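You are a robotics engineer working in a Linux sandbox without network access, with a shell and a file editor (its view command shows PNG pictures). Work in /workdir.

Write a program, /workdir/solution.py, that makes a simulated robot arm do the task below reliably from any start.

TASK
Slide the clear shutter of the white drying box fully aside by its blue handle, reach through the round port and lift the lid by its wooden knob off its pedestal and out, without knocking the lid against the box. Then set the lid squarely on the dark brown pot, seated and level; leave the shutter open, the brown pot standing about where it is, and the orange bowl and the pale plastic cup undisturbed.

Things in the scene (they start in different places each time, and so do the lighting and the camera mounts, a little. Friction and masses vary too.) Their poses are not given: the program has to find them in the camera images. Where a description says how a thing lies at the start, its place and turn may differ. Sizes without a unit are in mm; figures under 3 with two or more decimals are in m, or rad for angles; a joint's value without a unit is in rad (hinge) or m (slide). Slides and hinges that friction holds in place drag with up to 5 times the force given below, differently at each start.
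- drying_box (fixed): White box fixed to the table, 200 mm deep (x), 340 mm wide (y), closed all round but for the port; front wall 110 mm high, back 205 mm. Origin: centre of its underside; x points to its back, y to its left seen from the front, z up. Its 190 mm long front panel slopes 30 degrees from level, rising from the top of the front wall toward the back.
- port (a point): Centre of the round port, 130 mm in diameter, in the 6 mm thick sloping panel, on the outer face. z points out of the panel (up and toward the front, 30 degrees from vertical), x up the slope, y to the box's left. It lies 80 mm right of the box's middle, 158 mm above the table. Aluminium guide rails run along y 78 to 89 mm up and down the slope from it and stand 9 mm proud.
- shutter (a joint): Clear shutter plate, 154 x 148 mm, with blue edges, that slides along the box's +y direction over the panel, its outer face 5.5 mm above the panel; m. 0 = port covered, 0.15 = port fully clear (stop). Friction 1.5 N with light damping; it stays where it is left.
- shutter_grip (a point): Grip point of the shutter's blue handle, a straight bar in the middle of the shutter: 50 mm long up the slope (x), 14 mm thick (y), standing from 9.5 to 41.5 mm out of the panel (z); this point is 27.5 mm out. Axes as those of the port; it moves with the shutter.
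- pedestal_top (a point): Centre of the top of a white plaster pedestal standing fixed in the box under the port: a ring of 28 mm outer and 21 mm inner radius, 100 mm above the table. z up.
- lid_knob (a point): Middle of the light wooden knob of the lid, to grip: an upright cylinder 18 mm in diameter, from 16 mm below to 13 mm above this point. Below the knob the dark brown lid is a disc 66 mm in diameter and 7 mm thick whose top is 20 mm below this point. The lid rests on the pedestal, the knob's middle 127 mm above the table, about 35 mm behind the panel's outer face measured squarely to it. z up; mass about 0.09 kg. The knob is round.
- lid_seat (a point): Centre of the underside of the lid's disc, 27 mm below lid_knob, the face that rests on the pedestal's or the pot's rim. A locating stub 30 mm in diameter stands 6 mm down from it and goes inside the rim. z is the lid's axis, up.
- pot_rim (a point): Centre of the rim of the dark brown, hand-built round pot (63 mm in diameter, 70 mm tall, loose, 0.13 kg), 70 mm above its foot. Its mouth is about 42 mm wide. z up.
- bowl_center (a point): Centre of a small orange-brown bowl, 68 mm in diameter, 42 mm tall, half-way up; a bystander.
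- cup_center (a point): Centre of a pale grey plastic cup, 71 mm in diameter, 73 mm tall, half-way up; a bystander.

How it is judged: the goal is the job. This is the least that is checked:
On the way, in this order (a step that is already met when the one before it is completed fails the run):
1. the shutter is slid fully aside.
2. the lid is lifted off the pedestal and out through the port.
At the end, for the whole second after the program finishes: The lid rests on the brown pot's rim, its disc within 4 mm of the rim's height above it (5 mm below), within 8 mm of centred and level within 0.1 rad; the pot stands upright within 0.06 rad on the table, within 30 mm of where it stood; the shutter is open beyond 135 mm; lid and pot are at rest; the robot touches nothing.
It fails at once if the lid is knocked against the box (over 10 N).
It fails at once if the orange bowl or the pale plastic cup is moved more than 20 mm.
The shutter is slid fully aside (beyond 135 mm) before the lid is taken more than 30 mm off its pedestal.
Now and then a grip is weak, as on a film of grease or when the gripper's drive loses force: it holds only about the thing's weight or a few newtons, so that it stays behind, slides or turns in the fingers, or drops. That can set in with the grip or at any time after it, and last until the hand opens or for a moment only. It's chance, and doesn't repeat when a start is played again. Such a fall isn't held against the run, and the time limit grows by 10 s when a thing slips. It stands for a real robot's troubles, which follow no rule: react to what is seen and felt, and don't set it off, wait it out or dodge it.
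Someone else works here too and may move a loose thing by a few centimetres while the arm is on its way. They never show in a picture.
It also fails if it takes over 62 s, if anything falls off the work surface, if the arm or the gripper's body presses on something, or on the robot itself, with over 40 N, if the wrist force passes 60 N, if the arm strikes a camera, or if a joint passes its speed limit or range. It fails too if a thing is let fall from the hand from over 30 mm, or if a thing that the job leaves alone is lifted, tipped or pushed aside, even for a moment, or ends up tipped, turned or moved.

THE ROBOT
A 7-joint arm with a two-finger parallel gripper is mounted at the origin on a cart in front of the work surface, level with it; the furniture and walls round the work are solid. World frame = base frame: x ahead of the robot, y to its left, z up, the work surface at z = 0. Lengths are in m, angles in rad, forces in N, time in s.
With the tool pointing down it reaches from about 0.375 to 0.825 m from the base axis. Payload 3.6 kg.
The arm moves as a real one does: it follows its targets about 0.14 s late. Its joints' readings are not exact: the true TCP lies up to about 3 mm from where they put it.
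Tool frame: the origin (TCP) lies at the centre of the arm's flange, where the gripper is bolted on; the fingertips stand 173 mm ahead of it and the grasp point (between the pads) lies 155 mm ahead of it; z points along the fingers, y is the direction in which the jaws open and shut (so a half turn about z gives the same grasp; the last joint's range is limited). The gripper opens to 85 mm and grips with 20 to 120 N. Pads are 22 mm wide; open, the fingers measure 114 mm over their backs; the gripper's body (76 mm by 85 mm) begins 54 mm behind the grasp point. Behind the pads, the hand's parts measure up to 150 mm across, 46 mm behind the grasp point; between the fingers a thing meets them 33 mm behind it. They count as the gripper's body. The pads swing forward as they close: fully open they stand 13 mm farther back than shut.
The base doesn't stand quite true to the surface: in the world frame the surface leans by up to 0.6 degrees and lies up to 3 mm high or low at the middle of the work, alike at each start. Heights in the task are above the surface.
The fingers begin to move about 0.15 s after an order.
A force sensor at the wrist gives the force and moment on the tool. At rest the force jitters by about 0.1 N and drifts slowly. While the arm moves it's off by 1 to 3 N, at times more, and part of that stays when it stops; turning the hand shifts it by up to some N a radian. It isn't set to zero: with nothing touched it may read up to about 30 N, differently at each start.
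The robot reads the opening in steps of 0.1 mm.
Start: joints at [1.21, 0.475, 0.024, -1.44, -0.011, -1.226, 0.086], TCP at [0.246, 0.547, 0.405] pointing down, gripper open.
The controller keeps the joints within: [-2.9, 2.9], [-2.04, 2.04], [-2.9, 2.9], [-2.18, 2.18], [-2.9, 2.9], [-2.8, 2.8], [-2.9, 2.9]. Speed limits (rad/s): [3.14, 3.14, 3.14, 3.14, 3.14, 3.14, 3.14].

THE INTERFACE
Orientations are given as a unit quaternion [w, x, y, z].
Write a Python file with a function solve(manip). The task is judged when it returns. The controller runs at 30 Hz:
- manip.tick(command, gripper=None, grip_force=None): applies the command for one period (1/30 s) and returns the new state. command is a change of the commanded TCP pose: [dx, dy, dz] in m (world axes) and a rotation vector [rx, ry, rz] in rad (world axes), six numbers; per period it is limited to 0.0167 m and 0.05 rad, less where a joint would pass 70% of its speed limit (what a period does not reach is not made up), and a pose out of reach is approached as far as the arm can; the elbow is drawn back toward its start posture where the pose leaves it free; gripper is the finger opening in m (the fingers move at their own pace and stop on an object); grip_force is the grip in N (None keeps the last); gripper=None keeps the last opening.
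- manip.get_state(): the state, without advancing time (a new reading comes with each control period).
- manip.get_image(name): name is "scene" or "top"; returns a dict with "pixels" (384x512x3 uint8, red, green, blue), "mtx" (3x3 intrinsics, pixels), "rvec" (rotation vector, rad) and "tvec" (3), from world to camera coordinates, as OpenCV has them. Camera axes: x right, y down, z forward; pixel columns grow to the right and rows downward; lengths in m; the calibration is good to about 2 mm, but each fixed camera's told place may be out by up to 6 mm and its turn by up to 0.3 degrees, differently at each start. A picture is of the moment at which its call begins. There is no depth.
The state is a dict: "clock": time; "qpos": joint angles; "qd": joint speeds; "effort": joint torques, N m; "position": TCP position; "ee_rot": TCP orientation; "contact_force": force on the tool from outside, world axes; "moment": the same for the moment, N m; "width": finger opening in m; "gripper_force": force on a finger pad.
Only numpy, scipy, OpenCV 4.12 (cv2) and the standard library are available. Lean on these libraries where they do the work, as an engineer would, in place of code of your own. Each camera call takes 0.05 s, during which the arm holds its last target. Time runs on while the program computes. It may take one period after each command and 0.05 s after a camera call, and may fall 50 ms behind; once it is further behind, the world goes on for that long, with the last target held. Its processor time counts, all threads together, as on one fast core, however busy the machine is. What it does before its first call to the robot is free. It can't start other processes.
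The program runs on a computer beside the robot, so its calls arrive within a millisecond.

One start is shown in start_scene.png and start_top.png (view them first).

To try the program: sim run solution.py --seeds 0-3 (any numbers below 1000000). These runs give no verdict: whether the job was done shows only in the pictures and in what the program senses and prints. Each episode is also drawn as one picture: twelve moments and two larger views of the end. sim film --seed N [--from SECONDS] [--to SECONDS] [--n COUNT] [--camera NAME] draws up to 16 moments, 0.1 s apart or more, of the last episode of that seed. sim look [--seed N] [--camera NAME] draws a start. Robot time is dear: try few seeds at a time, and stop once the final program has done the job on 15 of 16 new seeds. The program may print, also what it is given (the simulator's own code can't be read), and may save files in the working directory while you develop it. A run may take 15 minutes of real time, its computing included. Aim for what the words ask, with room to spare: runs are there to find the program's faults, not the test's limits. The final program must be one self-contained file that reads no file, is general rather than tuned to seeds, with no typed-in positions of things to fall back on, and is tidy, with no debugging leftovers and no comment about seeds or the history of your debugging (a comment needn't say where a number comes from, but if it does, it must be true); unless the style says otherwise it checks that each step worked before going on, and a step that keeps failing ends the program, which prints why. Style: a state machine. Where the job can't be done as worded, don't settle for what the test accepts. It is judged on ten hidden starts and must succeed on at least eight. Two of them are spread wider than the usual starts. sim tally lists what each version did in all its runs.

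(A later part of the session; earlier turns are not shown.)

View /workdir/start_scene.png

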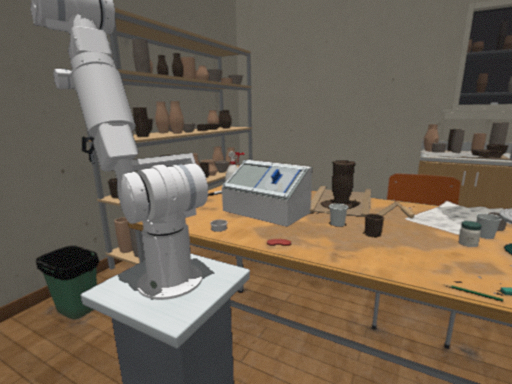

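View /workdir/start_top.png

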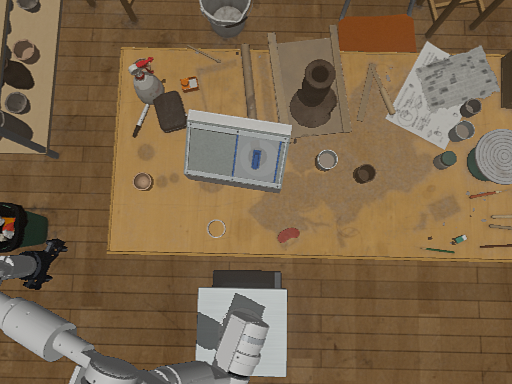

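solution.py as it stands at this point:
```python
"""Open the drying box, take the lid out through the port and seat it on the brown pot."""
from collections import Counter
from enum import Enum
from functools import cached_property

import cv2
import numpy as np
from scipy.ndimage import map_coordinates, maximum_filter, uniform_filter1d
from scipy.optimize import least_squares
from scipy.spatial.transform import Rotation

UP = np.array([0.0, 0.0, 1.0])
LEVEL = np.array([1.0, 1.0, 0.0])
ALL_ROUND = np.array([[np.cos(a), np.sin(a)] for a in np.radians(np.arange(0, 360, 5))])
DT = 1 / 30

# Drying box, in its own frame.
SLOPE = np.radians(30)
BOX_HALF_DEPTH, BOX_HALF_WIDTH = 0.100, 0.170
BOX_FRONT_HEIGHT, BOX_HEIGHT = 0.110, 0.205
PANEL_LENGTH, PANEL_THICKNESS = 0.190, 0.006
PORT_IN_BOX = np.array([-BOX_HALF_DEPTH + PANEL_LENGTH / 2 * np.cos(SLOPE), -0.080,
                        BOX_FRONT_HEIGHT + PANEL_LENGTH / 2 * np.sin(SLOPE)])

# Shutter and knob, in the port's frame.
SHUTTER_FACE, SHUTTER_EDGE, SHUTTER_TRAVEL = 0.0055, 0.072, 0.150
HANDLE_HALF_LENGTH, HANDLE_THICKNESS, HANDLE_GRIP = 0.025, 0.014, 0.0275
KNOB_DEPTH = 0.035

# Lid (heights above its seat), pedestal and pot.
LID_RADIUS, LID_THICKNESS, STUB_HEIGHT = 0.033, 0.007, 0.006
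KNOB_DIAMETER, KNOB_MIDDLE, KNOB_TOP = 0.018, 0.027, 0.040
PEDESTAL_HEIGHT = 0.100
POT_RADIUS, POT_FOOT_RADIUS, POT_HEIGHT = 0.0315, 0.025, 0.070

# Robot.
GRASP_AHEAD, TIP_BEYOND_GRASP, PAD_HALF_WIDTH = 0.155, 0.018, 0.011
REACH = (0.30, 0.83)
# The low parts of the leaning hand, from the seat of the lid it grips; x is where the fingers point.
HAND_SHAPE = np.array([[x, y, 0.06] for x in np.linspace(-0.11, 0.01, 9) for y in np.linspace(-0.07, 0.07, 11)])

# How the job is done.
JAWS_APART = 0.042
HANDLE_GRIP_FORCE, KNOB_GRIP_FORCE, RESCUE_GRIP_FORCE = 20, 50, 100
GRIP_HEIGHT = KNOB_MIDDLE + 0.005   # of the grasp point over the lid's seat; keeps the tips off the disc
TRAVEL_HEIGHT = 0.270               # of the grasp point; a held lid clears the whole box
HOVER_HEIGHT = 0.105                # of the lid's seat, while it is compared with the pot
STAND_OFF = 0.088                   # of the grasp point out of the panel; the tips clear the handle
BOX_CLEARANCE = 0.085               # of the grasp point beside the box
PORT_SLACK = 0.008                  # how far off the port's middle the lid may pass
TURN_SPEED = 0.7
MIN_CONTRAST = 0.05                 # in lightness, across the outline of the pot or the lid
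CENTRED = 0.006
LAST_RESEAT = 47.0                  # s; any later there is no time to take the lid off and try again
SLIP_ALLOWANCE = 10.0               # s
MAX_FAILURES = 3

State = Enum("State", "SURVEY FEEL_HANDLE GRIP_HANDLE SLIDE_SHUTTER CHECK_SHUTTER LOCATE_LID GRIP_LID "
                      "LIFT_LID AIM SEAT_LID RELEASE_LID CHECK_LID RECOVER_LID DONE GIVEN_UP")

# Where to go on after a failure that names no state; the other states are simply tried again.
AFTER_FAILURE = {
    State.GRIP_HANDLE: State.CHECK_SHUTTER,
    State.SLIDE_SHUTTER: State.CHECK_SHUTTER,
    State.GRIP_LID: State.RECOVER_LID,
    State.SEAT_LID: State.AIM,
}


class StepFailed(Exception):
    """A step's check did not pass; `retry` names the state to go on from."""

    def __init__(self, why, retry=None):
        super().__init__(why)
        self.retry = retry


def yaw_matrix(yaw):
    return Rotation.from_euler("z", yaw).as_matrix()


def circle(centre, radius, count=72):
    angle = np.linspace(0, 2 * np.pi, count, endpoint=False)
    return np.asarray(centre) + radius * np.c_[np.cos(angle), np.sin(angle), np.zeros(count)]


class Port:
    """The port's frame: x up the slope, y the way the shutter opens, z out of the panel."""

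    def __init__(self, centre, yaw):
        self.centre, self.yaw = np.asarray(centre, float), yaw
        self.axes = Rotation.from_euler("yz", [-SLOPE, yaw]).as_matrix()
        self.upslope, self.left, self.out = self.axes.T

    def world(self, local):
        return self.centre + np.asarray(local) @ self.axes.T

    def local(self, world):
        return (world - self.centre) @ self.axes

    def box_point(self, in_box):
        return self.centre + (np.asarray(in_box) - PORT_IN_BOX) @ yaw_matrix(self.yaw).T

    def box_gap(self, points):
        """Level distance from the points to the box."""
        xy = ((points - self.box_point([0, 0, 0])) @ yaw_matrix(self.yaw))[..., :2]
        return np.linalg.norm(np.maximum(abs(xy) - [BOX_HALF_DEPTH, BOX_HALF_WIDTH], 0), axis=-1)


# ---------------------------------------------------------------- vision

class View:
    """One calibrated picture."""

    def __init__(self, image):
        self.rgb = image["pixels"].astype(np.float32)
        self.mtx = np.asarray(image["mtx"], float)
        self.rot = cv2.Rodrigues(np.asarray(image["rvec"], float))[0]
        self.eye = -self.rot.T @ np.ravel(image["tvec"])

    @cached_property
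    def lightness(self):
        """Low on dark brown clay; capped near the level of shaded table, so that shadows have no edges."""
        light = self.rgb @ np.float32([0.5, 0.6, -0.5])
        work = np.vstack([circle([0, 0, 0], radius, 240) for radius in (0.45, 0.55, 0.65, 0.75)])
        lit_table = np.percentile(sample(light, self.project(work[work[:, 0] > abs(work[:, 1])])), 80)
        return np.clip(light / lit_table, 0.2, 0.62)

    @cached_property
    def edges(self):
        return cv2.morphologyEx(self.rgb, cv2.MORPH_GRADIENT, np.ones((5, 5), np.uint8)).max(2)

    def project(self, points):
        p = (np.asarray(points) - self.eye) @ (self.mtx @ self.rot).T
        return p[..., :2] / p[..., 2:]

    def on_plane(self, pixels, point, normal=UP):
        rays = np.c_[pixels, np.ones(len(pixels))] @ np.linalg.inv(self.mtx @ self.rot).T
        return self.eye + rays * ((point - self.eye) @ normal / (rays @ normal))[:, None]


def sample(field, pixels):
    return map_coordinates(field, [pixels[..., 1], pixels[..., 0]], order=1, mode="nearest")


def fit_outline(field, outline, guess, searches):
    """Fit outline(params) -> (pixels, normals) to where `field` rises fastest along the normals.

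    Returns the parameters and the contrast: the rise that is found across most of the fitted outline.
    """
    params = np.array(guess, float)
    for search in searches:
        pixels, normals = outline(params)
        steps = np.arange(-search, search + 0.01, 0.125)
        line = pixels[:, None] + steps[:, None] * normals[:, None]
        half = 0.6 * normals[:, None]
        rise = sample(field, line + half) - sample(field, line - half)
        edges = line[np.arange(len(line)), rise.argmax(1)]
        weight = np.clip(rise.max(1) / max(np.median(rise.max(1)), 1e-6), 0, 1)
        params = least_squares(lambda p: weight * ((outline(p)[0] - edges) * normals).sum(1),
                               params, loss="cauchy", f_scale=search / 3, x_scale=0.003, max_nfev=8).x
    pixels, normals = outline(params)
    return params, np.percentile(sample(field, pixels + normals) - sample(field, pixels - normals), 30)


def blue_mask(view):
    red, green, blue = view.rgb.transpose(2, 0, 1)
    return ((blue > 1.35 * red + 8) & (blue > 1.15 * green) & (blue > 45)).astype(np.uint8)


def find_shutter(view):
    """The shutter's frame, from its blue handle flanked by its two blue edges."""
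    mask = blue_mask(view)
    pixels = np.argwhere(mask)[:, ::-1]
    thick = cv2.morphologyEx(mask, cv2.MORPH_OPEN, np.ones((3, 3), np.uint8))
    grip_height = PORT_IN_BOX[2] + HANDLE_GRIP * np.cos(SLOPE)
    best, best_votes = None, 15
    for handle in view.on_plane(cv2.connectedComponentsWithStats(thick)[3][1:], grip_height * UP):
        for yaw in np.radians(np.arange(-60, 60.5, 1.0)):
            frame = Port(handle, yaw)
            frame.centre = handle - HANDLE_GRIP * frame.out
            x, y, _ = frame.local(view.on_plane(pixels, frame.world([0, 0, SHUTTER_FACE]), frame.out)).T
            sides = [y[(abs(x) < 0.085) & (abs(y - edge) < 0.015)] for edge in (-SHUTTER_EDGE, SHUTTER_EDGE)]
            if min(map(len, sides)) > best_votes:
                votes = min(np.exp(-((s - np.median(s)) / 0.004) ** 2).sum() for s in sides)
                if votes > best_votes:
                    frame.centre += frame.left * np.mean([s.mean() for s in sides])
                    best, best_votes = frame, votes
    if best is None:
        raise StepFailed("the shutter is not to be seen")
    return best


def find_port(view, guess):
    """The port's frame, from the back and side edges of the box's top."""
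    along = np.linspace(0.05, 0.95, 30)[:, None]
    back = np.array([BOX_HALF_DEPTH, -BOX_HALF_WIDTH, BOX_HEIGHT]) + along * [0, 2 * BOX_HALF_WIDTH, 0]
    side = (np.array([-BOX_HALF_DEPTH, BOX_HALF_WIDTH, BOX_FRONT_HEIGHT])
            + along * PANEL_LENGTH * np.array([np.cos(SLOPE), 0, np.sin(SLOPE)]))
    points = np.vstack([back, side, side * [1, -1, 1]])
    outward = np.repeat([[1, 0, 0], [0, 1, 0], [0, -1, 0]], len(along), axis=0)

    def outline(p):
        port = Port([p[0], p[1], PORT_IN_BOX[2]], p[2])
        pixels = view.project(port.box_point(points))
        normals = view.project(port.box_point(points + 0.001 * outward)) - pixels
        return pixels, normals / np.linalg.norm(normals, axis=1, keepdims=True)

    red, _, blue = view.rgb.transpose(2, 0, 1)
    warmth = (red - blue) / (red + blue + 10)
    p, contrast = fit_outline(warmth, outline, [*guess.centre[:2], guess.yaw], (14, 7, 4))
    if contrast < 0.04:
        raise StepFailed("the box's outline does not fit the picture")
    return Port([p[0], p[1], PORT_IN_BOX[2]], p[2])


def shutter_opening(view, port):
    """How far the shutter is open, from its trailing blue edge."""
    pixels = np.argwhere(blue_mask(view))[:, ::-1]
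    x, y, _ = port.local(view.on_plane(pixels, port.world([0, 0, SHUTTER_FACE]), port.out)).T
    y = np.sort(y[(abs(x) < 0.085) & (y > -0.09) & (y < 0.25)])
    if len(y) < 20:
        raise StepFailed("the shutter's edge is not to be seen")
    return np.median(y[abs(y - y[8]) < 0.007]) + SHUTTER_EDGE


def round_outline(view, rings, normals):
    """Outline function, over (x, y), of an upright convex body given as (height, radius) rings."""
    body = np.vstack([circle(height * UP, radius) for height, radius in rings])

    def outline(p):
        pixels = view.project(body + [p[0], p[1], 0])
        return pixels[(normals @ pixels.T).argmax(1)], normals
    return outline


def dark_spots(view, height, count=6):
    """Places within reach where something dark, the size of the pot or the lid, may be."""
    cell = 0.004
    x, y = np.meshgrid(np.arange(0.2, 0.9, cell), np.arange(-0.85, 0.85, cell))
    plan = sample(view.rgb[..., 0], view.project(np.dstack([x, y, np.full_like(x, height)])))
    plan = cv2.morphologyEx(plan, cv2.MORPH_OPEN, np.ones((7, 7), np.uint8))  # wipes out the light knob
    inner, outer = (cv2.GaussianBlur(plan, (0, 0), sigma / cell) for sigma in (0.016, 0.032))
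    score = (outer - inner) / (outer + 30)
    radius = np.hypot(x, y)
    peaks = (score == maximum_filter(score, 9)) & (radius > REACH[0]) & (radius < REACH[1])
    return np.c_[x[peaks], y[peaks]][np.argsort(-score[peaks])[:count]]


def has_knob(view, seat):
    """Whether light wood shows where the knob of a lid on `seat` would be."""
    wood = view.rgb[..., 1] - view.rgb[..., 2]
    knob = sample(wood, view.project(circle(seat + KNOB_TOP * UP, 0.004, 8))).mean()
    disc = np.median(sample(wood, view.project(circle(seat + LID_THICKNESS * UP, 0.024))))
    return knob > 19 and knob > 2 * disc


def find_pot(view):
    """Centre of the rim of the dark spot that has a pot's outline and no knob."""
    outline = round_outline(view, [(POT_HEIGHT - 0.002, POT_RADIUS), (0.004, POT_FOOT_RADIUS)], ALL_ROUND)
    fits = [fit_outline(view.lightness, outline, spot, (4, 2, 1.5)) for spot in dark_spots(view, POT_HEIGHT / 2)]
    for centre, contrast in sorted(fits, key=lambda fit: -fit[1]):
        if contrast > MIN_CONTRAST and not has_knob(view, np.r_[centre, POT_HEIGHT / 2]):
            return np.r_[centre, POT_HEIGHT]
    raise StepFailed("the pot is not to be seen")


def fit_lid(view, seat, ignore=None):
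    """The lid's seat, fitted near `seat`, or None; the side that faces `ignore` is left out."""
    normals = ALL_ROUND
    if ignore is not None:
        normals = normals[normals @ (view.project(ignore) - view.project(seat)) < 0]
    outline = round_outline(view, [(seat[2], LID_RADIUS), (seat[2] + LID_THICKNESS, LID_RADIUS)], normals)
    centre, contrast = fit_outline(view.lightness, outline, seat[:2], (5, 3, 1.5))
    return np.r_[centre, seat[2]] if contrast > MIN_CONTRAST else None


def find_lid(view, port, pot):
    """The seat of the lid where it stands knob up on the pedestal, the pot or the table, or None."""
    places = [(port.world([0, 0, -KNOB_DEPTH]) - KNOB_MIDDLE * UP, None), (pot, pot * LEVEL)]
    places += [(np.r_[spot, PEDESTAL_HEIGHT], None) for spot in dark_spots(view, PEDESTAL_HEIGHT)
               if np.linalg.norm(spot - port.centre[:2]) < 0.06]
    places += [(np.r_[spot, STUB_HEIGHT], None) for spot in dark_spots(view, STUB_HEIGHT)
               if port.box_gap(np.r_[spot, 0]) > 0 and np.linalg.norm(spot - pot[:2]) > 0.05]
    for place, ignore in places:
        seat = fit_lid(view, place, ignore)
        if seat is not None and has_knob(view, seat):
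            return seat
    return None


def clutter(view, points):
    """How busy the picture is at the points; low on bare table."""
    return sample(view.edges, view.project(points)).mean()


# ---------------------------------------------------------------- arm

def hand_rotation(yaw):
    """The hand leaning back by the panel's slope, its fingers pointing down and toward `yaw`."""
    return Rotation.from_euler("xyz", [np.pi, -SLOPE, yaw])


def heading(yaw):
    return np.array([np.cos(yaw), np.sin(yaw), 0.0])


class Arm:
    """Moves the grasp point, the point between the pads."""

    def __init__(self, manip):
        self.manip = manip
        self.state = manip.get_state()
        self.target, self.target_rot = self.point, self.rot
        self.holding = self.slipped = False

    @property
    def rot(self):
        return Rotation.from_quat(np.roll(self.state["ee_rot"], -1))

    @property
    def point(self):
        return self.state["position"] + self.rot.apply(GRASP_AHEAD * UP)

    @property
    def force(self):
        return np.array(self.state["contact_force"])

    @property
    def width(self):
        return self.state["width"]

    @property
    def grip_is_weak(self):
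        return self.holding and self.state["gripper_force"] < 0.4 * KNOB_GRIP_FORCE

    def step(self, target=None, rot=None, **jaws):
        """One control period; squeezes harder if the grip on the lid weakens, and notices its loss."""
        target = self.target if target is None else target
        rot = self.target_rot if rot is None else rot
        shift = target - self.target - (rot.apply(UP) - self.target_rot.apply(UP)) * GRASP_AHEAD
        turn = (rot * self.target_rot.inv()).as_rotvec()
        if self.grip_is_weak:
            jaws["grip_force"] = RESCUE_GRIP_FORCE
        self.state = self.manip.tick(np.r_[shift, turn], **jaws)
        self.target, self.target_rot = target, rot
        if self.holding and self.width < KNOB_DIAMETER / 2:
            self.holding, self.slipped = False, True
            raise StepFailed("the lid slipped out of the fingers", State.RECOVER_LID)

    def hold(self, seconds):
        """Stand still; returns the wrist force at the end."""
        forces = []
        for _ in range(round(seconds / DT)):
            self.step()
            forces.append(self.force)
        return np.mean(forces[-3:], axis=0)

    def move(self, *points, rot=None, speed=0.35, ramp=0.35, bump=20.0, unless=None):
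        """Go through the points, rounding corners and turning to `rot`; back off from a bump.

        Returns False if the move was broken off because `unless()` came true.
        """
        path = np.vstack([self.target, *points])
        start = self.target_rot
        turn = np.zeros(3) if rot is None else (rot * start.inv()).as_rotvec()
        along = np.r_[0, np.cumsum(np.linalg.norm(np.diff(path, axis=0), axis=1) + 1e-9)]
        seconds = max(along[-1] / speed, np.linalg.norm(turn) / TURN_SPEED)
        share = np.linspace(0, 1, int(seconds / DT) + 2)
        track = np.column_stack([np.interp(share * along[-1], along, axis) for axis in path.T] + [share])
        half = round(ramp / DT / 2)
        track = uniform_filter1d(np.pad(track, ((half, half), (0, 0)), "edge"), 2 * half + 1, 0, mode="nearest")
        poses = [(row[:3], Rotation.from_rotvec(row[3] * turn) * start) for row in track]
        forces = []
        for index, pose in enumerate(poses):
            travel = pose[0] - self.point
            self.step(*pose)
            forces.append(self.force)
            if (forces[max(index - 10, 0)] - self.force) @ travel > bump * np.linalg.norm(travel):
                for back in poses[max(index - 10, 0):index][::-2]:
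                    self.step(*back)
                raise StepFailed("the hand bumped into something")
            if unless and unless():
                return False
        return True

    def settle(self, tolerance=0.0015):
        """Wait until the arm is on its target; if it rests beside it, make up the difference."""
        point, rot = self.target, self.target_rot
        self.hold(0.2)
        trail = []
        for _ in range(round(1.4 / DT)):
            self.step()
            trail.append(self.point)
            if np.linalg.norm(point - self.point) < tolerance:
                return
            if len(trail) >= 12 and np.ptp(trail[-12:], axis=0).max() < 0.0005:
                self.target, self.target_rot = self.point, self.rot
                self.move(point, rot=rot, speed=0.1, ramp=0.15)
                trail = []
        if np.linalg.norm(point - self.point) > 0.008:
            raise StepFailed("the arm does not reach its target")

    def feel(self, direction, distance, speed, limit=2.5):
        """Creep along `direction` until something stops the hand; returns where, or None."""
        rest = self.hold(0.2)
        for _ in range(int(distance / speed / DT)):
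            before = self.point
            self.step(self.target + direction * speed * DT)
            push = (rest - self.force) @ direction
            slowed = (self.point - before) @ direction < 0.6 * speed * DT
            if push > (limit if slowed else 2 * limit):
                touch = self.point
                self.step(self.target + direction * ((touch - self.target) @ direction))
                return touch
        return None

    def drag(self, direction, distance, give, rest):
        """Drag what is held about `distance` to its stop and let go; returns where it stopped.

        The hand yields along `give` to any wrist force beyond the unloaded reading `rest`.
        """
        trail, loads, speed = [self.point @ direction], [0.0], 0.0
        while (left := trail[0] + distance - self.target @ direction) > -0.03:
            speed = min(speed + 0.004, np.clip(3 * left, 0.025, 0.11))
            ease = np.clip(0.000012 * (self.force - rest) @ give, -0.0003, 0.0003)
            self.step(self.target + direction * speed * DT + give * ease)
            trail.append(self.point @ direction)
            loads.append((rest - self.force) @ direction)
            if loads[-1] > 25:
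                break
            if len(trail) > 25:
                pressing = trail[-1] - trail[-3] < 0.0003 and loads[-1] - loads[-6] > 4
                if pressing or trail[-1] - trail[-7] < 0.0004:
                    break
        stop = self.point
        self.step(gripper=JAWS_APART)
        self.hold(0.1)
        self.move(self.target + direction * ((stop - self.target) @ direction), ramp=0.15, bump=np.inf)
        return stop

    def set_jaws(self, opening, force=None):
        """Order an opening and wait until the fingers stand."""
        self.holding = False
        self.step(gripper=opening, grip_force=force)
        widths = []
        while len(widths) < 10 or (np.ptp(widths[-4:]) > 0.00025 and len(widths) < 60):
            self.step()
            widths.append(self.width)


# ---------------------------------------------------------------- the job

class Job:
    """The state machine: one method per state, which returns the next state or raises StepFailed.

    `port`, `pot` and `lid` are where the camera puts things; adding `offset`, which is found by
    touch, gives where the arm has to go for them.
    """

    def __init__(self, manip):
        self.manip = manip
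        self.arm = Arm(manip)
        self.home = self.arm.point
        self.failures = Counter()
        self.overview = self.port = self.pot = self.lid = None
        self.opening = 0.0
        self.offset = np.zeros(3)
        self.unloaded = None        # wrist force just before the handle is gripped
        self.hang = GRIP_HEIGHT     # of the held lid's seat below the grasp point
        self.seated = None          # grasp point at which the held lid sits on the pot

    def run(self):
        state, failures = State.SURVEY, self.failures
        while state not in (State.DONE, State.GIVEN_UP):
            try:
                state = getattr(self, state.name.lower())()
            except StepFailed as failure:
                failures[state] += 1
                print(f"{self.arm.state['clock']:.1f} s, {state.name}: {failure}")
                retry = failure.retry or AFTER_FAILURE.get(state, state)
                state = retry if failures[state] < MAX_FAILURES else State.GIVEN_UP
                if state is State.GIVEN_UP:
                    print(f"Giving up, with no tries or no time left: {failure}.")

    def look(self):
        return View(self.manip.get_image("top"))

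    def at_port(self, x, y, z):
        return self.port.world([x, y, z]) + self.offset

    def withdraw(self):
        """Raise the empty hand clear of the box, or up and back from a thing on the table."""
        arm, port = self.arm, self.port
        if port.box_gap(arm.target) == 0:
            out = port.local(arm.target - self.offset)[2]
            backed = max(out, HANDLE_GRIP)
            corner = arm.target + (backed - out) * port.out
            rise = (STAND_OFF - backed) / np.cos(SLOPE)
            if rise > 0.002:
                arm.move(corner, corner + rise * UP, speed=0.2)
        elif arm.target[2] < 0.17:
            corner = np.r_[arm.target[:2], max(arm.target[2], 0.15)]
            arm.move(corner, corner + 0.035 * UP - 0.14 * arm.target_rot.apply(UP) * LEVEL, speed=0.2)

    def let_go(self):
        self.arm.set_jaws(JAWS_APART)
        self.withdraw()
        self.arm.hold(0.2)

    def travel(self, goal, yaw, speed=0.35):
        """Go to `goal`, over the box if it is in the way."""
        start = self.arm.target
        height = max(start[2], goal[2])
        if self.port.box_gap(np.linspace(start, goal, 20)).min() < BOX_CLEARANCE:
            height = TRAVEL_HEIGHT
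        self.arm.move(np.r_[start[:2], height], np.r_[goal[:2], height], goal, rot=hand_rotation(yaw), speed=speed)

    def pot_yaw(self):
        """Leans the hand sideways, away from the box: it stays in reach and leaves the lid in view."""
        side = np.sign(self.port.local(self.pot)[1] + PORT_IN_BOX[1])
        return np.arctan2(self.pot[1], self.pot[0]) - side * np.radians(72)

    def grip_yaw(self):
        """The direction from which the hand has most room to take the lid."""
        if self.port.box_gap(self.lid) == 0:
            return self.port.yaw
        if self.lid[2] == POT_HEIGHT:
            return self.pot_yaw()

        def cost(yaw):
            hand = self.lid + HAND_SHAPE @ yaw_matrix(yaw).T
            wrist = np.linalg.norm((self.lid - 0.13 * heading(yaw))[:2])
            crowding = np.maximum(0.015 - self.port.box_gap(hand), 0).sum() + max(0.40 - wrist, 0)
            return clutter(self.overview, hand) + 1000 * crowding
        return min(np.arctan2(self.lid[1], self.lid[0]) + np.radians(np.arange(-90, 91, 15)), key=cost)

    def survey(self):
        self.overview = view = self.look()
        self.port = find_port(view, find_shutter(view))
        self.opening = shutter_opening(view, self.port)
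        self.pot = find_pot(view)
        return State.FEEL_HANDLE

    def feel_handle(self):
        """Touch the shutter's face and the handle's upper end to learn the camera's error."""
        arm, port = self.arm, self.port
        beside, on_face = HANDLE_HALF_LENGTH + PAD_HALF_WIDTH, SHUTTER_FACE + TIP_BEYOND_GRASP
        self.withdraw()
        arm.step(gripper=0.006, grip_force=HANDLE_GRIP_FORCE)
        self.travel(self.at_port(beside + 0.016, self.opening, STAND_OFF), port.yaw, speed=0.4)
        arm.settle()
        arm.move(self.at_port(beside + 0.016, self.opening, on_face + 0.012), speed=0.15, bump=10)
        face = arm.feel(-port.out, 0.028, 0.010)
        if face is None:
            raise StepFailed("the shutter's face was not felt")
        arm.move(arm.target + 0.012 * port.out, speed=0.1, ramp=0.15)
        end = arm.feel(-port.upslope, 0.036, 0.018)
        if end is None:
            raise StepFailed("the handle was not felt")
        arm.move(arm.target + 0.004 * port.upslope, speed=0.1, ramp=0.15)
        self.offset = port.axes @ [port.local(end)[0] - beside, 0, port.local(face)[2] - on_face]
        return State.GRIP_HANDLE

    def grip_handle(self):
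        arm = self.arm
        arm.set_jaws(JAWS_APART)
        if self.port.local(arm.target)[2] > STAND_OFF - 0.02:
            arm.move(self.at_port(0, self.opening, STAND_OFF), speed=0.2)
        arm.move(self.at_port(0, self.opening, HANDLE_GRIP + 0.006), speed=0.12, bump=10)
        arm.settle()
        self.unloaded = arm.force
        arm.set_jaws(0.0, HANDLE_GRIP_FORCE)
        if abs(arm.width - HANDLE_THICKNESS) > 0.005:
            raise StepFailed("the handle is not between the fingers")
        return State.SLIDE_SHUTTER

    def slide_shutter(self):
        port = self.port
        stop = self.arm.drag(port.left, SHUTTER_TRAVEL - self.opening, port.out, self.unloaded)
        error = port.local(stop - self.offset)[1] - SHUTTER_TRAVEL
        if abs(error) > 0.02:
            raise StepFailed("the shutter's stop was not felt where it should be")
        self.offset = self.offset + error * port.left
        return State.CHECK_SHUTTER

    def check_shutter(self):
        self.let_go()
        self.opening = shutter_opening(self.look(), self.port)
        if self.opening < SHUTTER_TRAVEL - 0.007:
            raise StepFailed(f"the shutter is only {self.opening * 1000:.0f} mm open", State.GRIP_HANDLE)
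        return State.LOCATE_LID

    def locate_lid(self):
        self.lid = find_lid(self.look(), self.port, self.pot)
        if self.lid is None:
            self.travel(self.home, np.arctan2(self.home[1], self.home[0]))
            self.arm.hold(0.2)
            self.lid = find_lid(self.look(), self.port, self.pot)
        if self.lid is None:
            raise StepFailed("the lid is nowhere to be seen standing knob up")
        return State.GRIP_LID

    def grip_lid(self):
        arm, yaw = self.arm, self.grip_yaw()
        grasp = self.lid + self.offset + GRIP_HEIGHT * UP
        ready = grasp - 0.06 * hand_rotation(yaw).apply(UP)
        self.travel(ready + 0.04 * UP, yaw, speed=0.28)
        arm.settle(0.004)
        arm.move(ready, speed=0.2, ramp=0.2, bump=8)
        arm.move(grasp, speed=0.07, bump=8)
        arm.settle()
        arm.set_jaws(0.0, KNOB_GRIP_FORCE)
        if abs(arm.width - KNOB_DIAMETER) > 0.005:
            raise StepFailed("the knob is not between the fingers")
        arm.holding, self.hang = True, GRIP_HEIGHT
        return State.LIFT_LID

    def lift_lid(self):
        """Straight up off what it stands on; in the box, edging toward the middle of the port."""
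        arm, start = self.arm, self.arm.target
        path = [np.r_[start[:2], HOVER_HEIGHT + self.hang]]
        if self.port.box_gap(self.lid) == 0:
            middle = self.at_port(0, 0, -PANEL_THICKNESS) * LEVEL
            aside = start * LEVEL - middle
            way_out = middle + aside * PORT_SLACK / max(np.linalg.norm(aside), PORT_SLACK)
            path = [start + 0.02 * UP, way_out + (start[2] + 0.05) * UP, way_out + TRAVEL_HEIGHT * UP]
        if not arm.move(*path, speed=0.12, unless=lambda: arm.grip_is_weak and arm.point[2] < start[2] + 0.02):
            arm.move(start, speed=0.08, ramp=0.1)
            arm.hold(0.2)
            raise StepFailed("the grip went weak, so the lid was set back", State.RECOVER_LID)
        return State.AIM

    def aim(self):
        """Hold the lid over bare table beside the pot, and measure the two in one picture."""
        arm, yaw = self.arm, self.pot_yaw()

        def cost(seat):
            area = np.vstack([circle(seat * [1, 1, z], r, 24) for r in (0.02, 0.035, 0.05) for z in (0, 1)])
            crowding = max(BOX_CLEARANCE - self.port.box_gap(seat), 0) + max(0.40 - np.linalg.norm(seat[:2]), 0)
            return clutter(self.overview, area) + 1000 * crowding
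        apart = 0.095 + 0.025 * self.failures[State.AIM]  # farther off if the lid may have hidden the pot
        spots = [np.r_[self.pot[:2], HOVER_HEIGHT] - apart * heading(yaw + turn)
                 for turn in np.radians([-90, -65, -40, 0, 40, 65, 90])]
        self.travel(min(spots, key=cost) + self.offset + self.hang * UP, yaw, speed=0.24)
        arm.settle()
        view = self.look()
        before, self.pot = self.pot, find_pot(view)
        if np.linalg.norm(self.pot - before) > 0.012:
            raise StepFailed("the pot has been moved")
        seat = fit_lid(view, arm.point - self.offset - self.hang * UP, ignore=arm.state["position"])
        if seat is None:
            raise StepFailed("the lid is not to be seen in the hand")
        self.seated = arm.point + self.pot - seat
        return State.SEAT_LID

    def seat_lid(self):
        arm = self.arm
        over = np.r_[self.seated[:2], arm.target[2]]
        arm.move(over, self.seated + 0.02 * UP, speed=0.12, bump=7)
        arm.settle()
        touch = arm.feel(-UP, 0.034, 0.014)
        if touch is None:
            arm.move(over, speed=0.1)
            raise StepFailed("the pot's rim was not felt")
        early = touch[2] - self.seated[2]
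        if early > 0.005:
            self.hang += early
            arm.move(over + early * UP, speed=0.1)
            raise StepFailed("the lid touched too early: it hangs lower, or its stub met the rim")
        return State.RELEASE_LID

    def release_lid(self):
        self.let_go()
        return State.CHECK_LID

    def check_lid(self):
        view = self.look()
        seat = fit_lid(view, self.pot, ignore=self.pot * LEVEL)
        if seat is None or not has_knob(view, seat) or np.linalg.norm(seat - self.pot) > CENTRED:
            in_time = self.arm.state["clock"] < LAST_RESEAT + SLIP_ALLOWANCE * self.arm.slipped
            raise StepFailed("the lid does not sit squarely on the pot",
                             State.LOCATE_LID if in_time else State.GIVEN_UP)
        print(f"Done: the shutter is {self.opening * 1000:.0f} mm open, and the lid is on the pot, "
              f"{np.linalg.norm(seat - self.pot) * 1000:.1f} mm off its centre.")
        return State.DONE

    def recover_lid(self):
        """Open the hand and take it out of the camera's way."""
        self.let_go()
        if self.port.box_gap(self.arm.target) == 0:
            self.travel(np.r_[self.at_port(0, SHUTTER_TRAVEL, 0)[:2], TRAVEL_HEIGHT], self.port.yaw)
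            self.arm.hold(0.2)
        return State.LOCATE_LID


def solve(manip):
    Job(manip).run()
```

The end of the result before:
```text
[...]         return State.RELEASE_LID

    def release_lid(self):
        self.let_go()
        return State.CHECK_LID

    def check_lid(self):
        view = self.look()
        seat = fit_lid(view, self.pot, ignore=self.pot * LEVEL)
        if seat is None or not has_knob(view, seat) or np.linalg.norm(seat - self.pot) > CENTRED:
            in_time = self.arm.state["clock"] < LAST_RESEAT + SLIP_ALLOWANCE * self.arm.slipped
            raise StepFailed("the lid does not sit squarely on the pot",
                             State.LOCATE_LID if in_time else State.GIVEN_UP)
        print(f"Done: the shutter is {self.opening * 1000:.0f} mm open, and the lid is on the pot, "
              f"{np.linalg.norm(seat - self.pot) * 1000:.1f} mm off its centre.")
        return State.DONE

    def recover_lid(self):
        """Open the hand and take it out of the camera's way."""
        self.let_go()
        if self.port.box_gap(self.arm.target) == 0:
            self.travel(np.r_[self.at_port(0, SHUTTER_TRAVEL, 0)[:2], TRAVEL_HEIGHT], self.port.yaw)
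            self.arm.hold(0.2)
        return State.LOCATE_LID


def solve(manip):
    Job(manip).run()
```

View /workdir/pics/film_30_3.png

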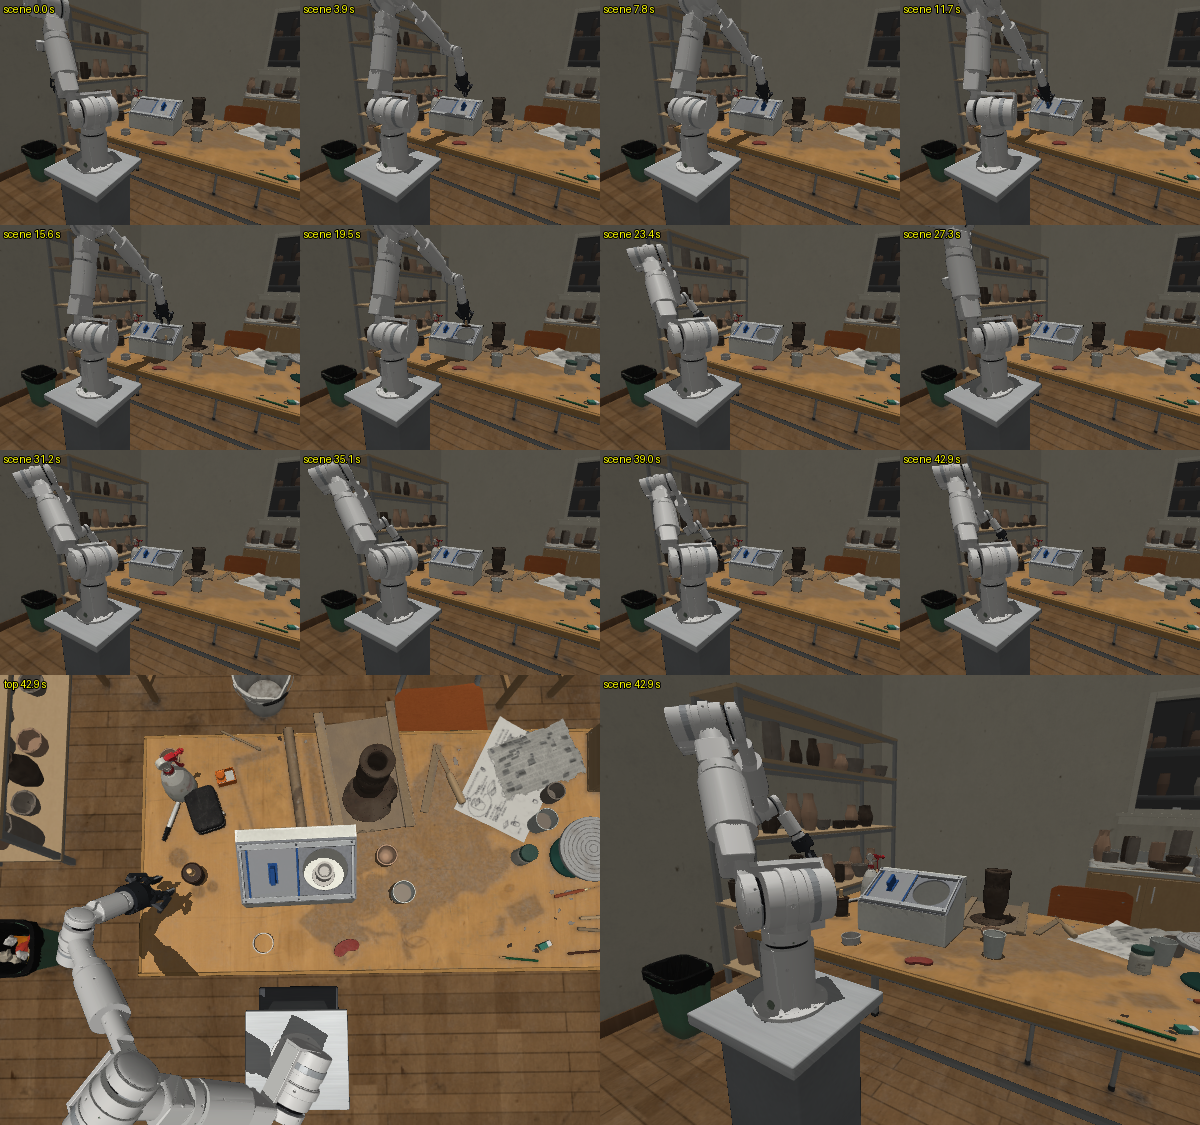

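```bash
cd /workdir; python3 - <<'E'
s=open('solution.py').read()
def rep(a,b):
    global s
    assert s.count(a)==1,a
    s=s.replace(a,b)
rep('''        if self.grip_is_weak:
            jaws["grip_force"] = RESCUE_GRIP_FORCE
''','')
rep("One control period; squeezes harder if the grip on the lid weakens, and notices its loss.","One control period; fails if the fingers have lost the lid they were holding.")
rep("KNOB_GRIP_FORCE, RESCUE_GRIP_FORCE = 20, 50, 100","KNOB_GRIP_FORCE = 20, 50")
rep('''        stop = self.point
        self.step(gripper=JAWS_APART)
        self.hold(0.1)
        self.move(self.target + direction * ((stop - self.target) @ direction), ramp=0.15, bump=np.inf)
        return stop
''','''        stop, forced_open = self.point, self.width - gripped
        self.step(gripper=JAWS_APART)
        self.hold(0.1)
        self.move(self.target + direction * ((stop - self.target) @ direction), ramp=0.15, bump=np.inf)
        return stop - direction * forced_open / 2
''')
rep("trail, loads, speed = [self.point @ direction], [0.0], 0.0","trail, loads, speed, gripped = [self.point @ direction], [0.0], 0.0, self.width")
rep('''"""Open the drying box, take the lid out through the port and seat it on the brown pot."""''','''"""Open the drying box, take the lid out through the port and seat it on the brown pot.

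The top camera finds the box, the lid and the pot. Touching the shutter tells how far the camera is
out. The hand leans by the panel's slope throughout, which takes it squarely through the port and
leaves the held lid in view, so that lid and pot can be lined up from one picture.
"""''')
rep("TURN_SPEED = 0.7\n","TURN_SPEED = 0.7                    # rad/s\n")
rep("CENTRED = 0.006\n","CENTRED = 0.006                     # the stub's play in the pot's mouth\n")
open('solution.py','w').write(s)
E
sim run solution.py --seeds 100-107 | tee dev/final1.txt
```

```text
seed 100: ran (29.48 s)
  peaks (forces smoothed over 0.04 s; joint_speed as a share of its limit): {'wrist_N': 21.32, 'joint_speed': 0.44}
  printed:
    Done: the shutter is 151 mm open, and the lid is on the pot, 2.6 mm off its centre.
seed 101: ran (28.88 s)
  peaks (forces smoothed over 0.04 s; joint_speed as a share of its limit): {'wrist_N': 18.19, 'joint_speed': 0.45}
  printed:
    Done: the shutter is 150 mm open, and the lid is on the pot, 2.3 mm off its centre.
seed 102: ran (28.68 s)
  peaks (forces smoothed over 0.04 s; joint_speed as a share of its limit): {'wrist_N': 24.99, 'joint_speed': 0.49}
  printed:
    Done: the shutter is 151 mm open, and the lid is on the pot, 2.2 mm off its centre.
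seed 103: ran (28.97 s, 0.05 s of it while the program computed)
  peaks (forces smoothed over 0.04 s; joint_speed as a share of its limit): {'wrist_N': 17.37, 'joint_speed': 0.56}
  printed:
    Done: the shutter is 151 mm open, and the lid is on the pot, 0.4 mm off its centre.
seed 104: ran (28.22 s)
  peaks (forces smoothed over 0.04 s; joint_speed as a share of its limit): {'wrist_N': 21.94, 'joint_speed': 0.6}
  printed:
    Done: the shutter is 151 mm open, and the lid is on the pot, 2.4 mm off its centre.
seed 105: ran (28.47 s, 0.06 s of it while the program computed)
  peaks (forces smoothed over 0.04 s; joint_speed as a share of its limit): {'wrist_N': 22.99, 'joint_speed': 0.47}
  printed:
    Done: the shutter is 152 mm open, and the lid is on the pot, 1.3 mm off its centre.
seed 106: ran (28.22 s)
  peaks (forces smoothed over 0.04 s; joint_speed as a share of its limit): {'wrist_N': 25.49, 'joint_speed': 0.53}
  printed:
    Done: the shutter is 151 mm open, and the lid is on the pot, 2.3 mm off its centre.
seed 107: ran (29.62 s)
  peaks (forces smoothed over 0.04 s; joint_speed as a share of its limit): {'wrist_N': 18.4, 'joint_speed': 0.31}
  printed:
    Done: the shutter is 150 mm open, and the lid is on the pot, 3.3 mm off its centre.
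seed 100 drawn, picture: /workdir/pics/film_38_100.png
seed 101 drawn, picture: /workdir/pics/film_38_101.png
seed 102 drawn, picture: /workdir/pics/film_38_102.png
seed 103 drawn, picture: /workdir/pics/film_38_103.png
seed 104 drawn, picture: /workdir/pics/film_38_104.png
seed 105 drawn, picture: /workdir/pics/film_38_105.png
seed 106 drawn, picture: /workdir/pics/film_38_106.png
seed 107 drawn, picture: /workdir/pics/film_38_107.png
8 run
```

```bash
cd /workdir; sim run solution.py --seeds 108-115 | tee dev/final2.txt | grep -v drawn; sim tally; python3 - <<'E'
import cv2,glob,numpy as np
T=[]
for k in range(100,116):
    im=cv2.imread(glob.glob(f'pics/film_*_{k}.png')[0])
    a=im[790:990,130:500]; b=im[815:1015,800:1060]
    T.append(cv2.putText(np.hstack([a,b]),str(k),(3,195),0,.6,(255,0,0),2))
T+= [T[0]*0]*2
cv2.imwrite('dev/m.png',np.vstack([np.hstack(T[i:i+3]) for i in range(0,18,3)]))
E
grep -n -i -E "dbg|seed|open\(|pickle" solution.py
```

View /workdir/dev/m.png

```text
seed 108: ran (28.98 s)
  peaks (forces smoothed over 0.04 s; joint_speed as a share of its limit): {'wrist_N': 24.39, 'joint_speed': 0.41}
  printed:
    Done: the shutter is 151 mm open, and the lid is on the pot, 2.4 mm off its centre.
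seed 109: ran (29.65 s)
  peaks (forces smoothed over 0.04 s; joint_speed as a share of its limit): {'wrist_N': 23.44, 'joint_speed': 0.42}
  printed:
    Done: the shutter is 151 mm open, and the lid is on the pot, 2.9 mm off its centre.
seed 110: ran (28.88 s, 0.07 s of it while the program computed)
  peaks (forces smoothed over 0.04 s; joint_speed as a share of its limit): {'wrist_N': 21.45, 'joint_speed': 0.46}
  printed:
    Done: the shutter is 150 mm open, and the lid is on the pot, 3.2 mm off its centre.
seed 111: ran (29.28 s)
  peaks (forces smoothed over 0.04 s; joint_speed as a share of its limit): {'wrist_N': 19.33, 'joint_speed': 0.34}
  printed:
    Done: the shutter is 150 mm open, and the lid is on the pot, 3.7 mm off its centre.
seed 112: ran (29.08 s)
  peaks (forces smoothed over 0.04 s; joint_speed as a share of its limit): {'wrist_N': 26.42, 'joint_speed': 0.54}
  printed:
    Done: the shutter is 151 mm open, and the lid is on the pot, 2.3 mm off its centre.
seed 113: ran (28.98 s)
  peaks (forces smoothed over 0.04 s; joint_speed as a share of its limit): {'wrist_N': 19.82, 'joint_speed': 0.36}
  printed:
    Done: the shutter is 151 mm open, and the lid is on the pot, 2.6 mm off its centre.
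seed 114: ran (29.01 s, 0.06 s of it while the program computed)
  peaks (forces smoothed over 0.04 s; joint_speed as a share of its limit): {'wrist_N': 17.34, 'joint_speed': 0.53}
  printed:
    Done: the shutter is 151 mm open, and the lid is on the pot, 3.2 mm off its centre.
seed 115: ran (28.65 s)
  peaks (forces smoothed over 0.04 s; joint_speed as a share of its limit): {'wrist_N': 17.43, 'joint_speed': 0.37}
  printed:
    Done: the shutter is 151 mm open, and the lid is on the pot, 2.4 mm off its centre.
8 run
version 1, dev/grab.py: 2 runs, on seeds 0-1; peak wrist force 0 N, highest fall 0 mm, largest shift of a thing to be left alone 0 mm
version 2, dev/logged.py: 2 runs, on seeds 0-1; peak wrist force 43 N, highest fall 0 mm, largest shift of a thing to be left alone 0 mm
version 3, dev/logged.py: 4 runs, on seeds 2-5; peak wrist force 32 N, highest fall 0 mm, largest shift of a thing to be left alone 0 mm
version 4, dev/logged.py: 6 runs, on seeds 6-11; peak wrist force 28 N, highest fall 0 mm, largest shift of a thing to be left alone 0 mm
version 5, dev/logged.py: 8 runs, on seeds 12-19; peak wrist force 26 N, highest fall 6 mm, largest shift of a thing to be left alone 0 mm
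version 6, dev/logged.py: 4 runs, on seeds 0-3; peak wrist force 31 N, highest fall 499 mm, largest shift of a thing to be left alone 0 mm
version 7, dev/logged.py: 4 runs, on seeds 0-3; peak wrist force 32 N, highest fall 73 mm, largest shift of a thing to be left alone 0 mm
version 8, solution.py as it stands: 16 runs, on seeds 100-115; peak wrist force 26 N, highest fall 0 mm, largest shift of a thing to be left alone 0 mm
```

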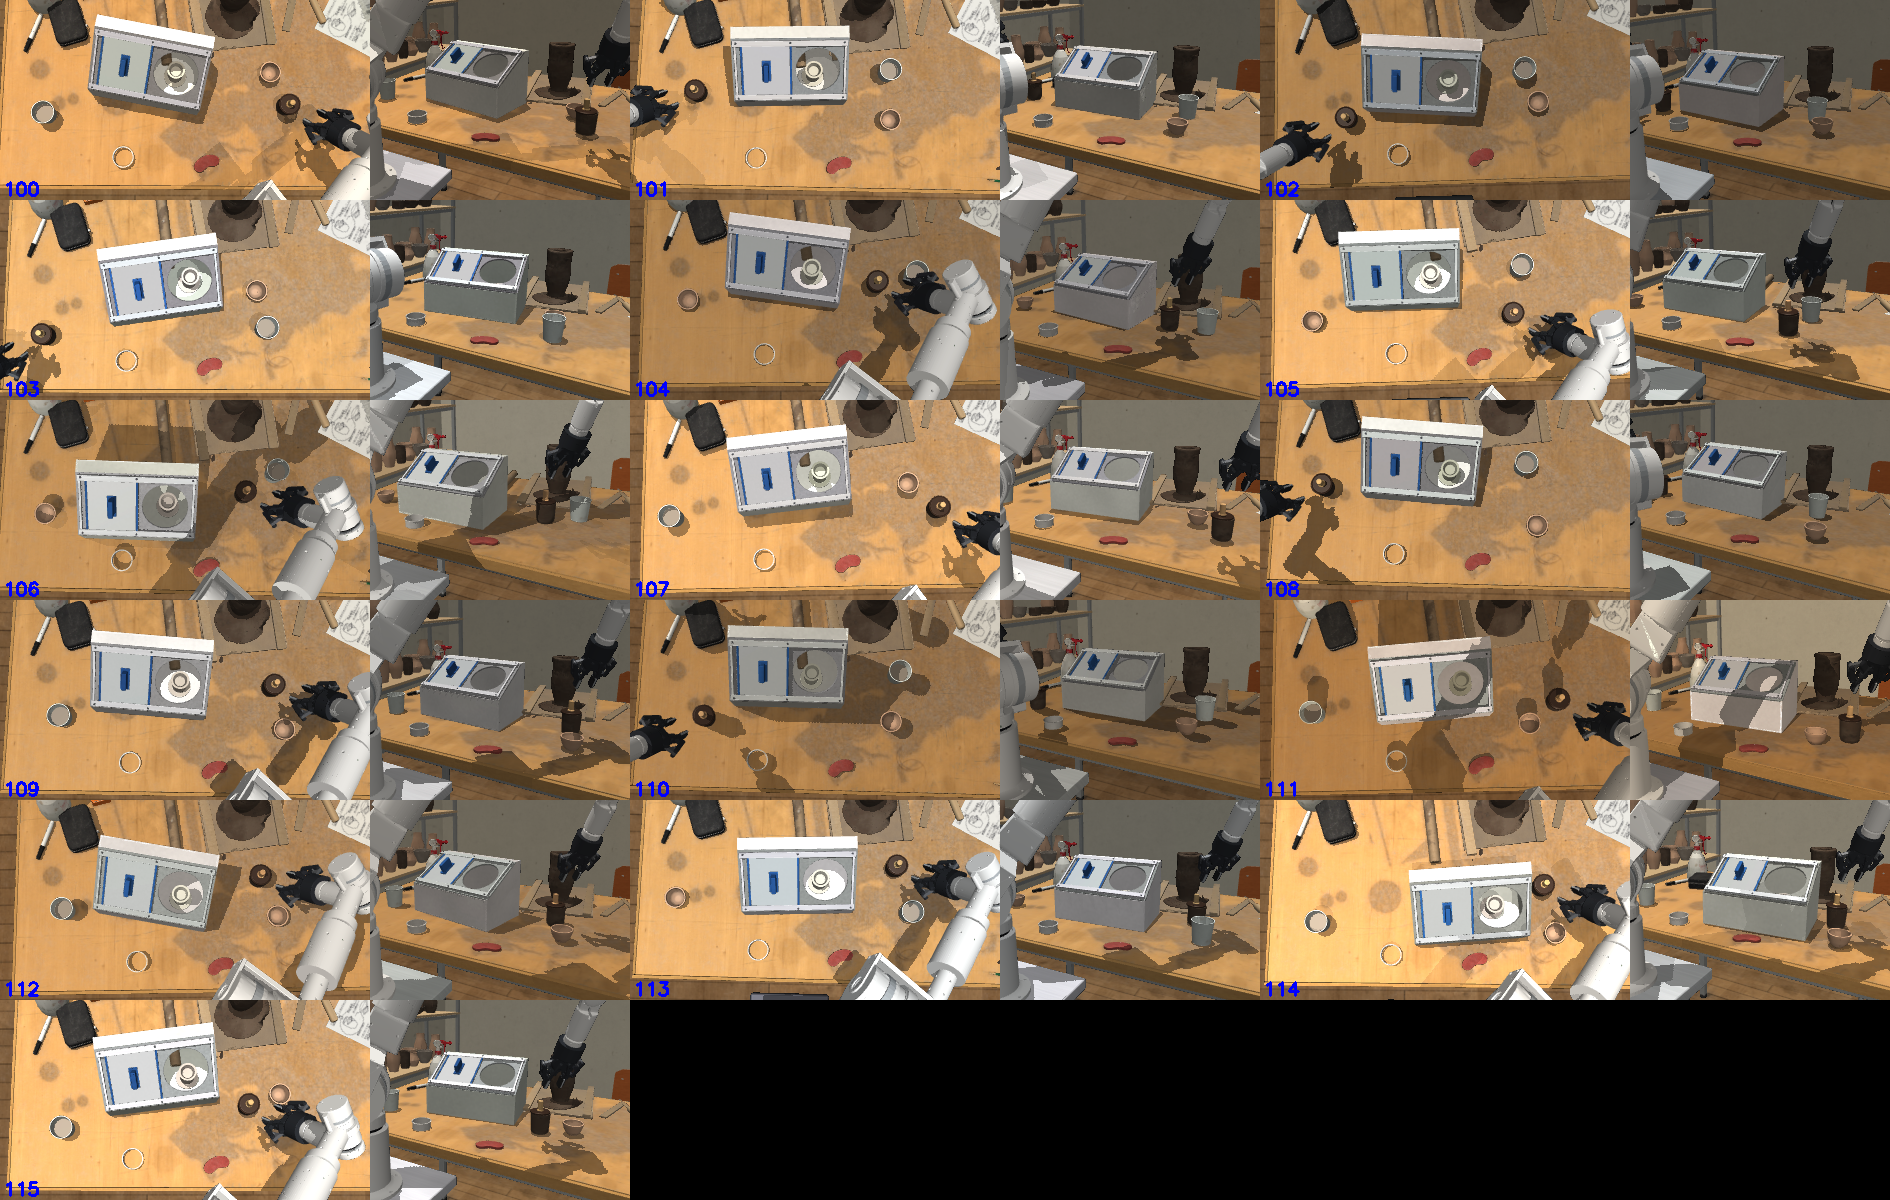

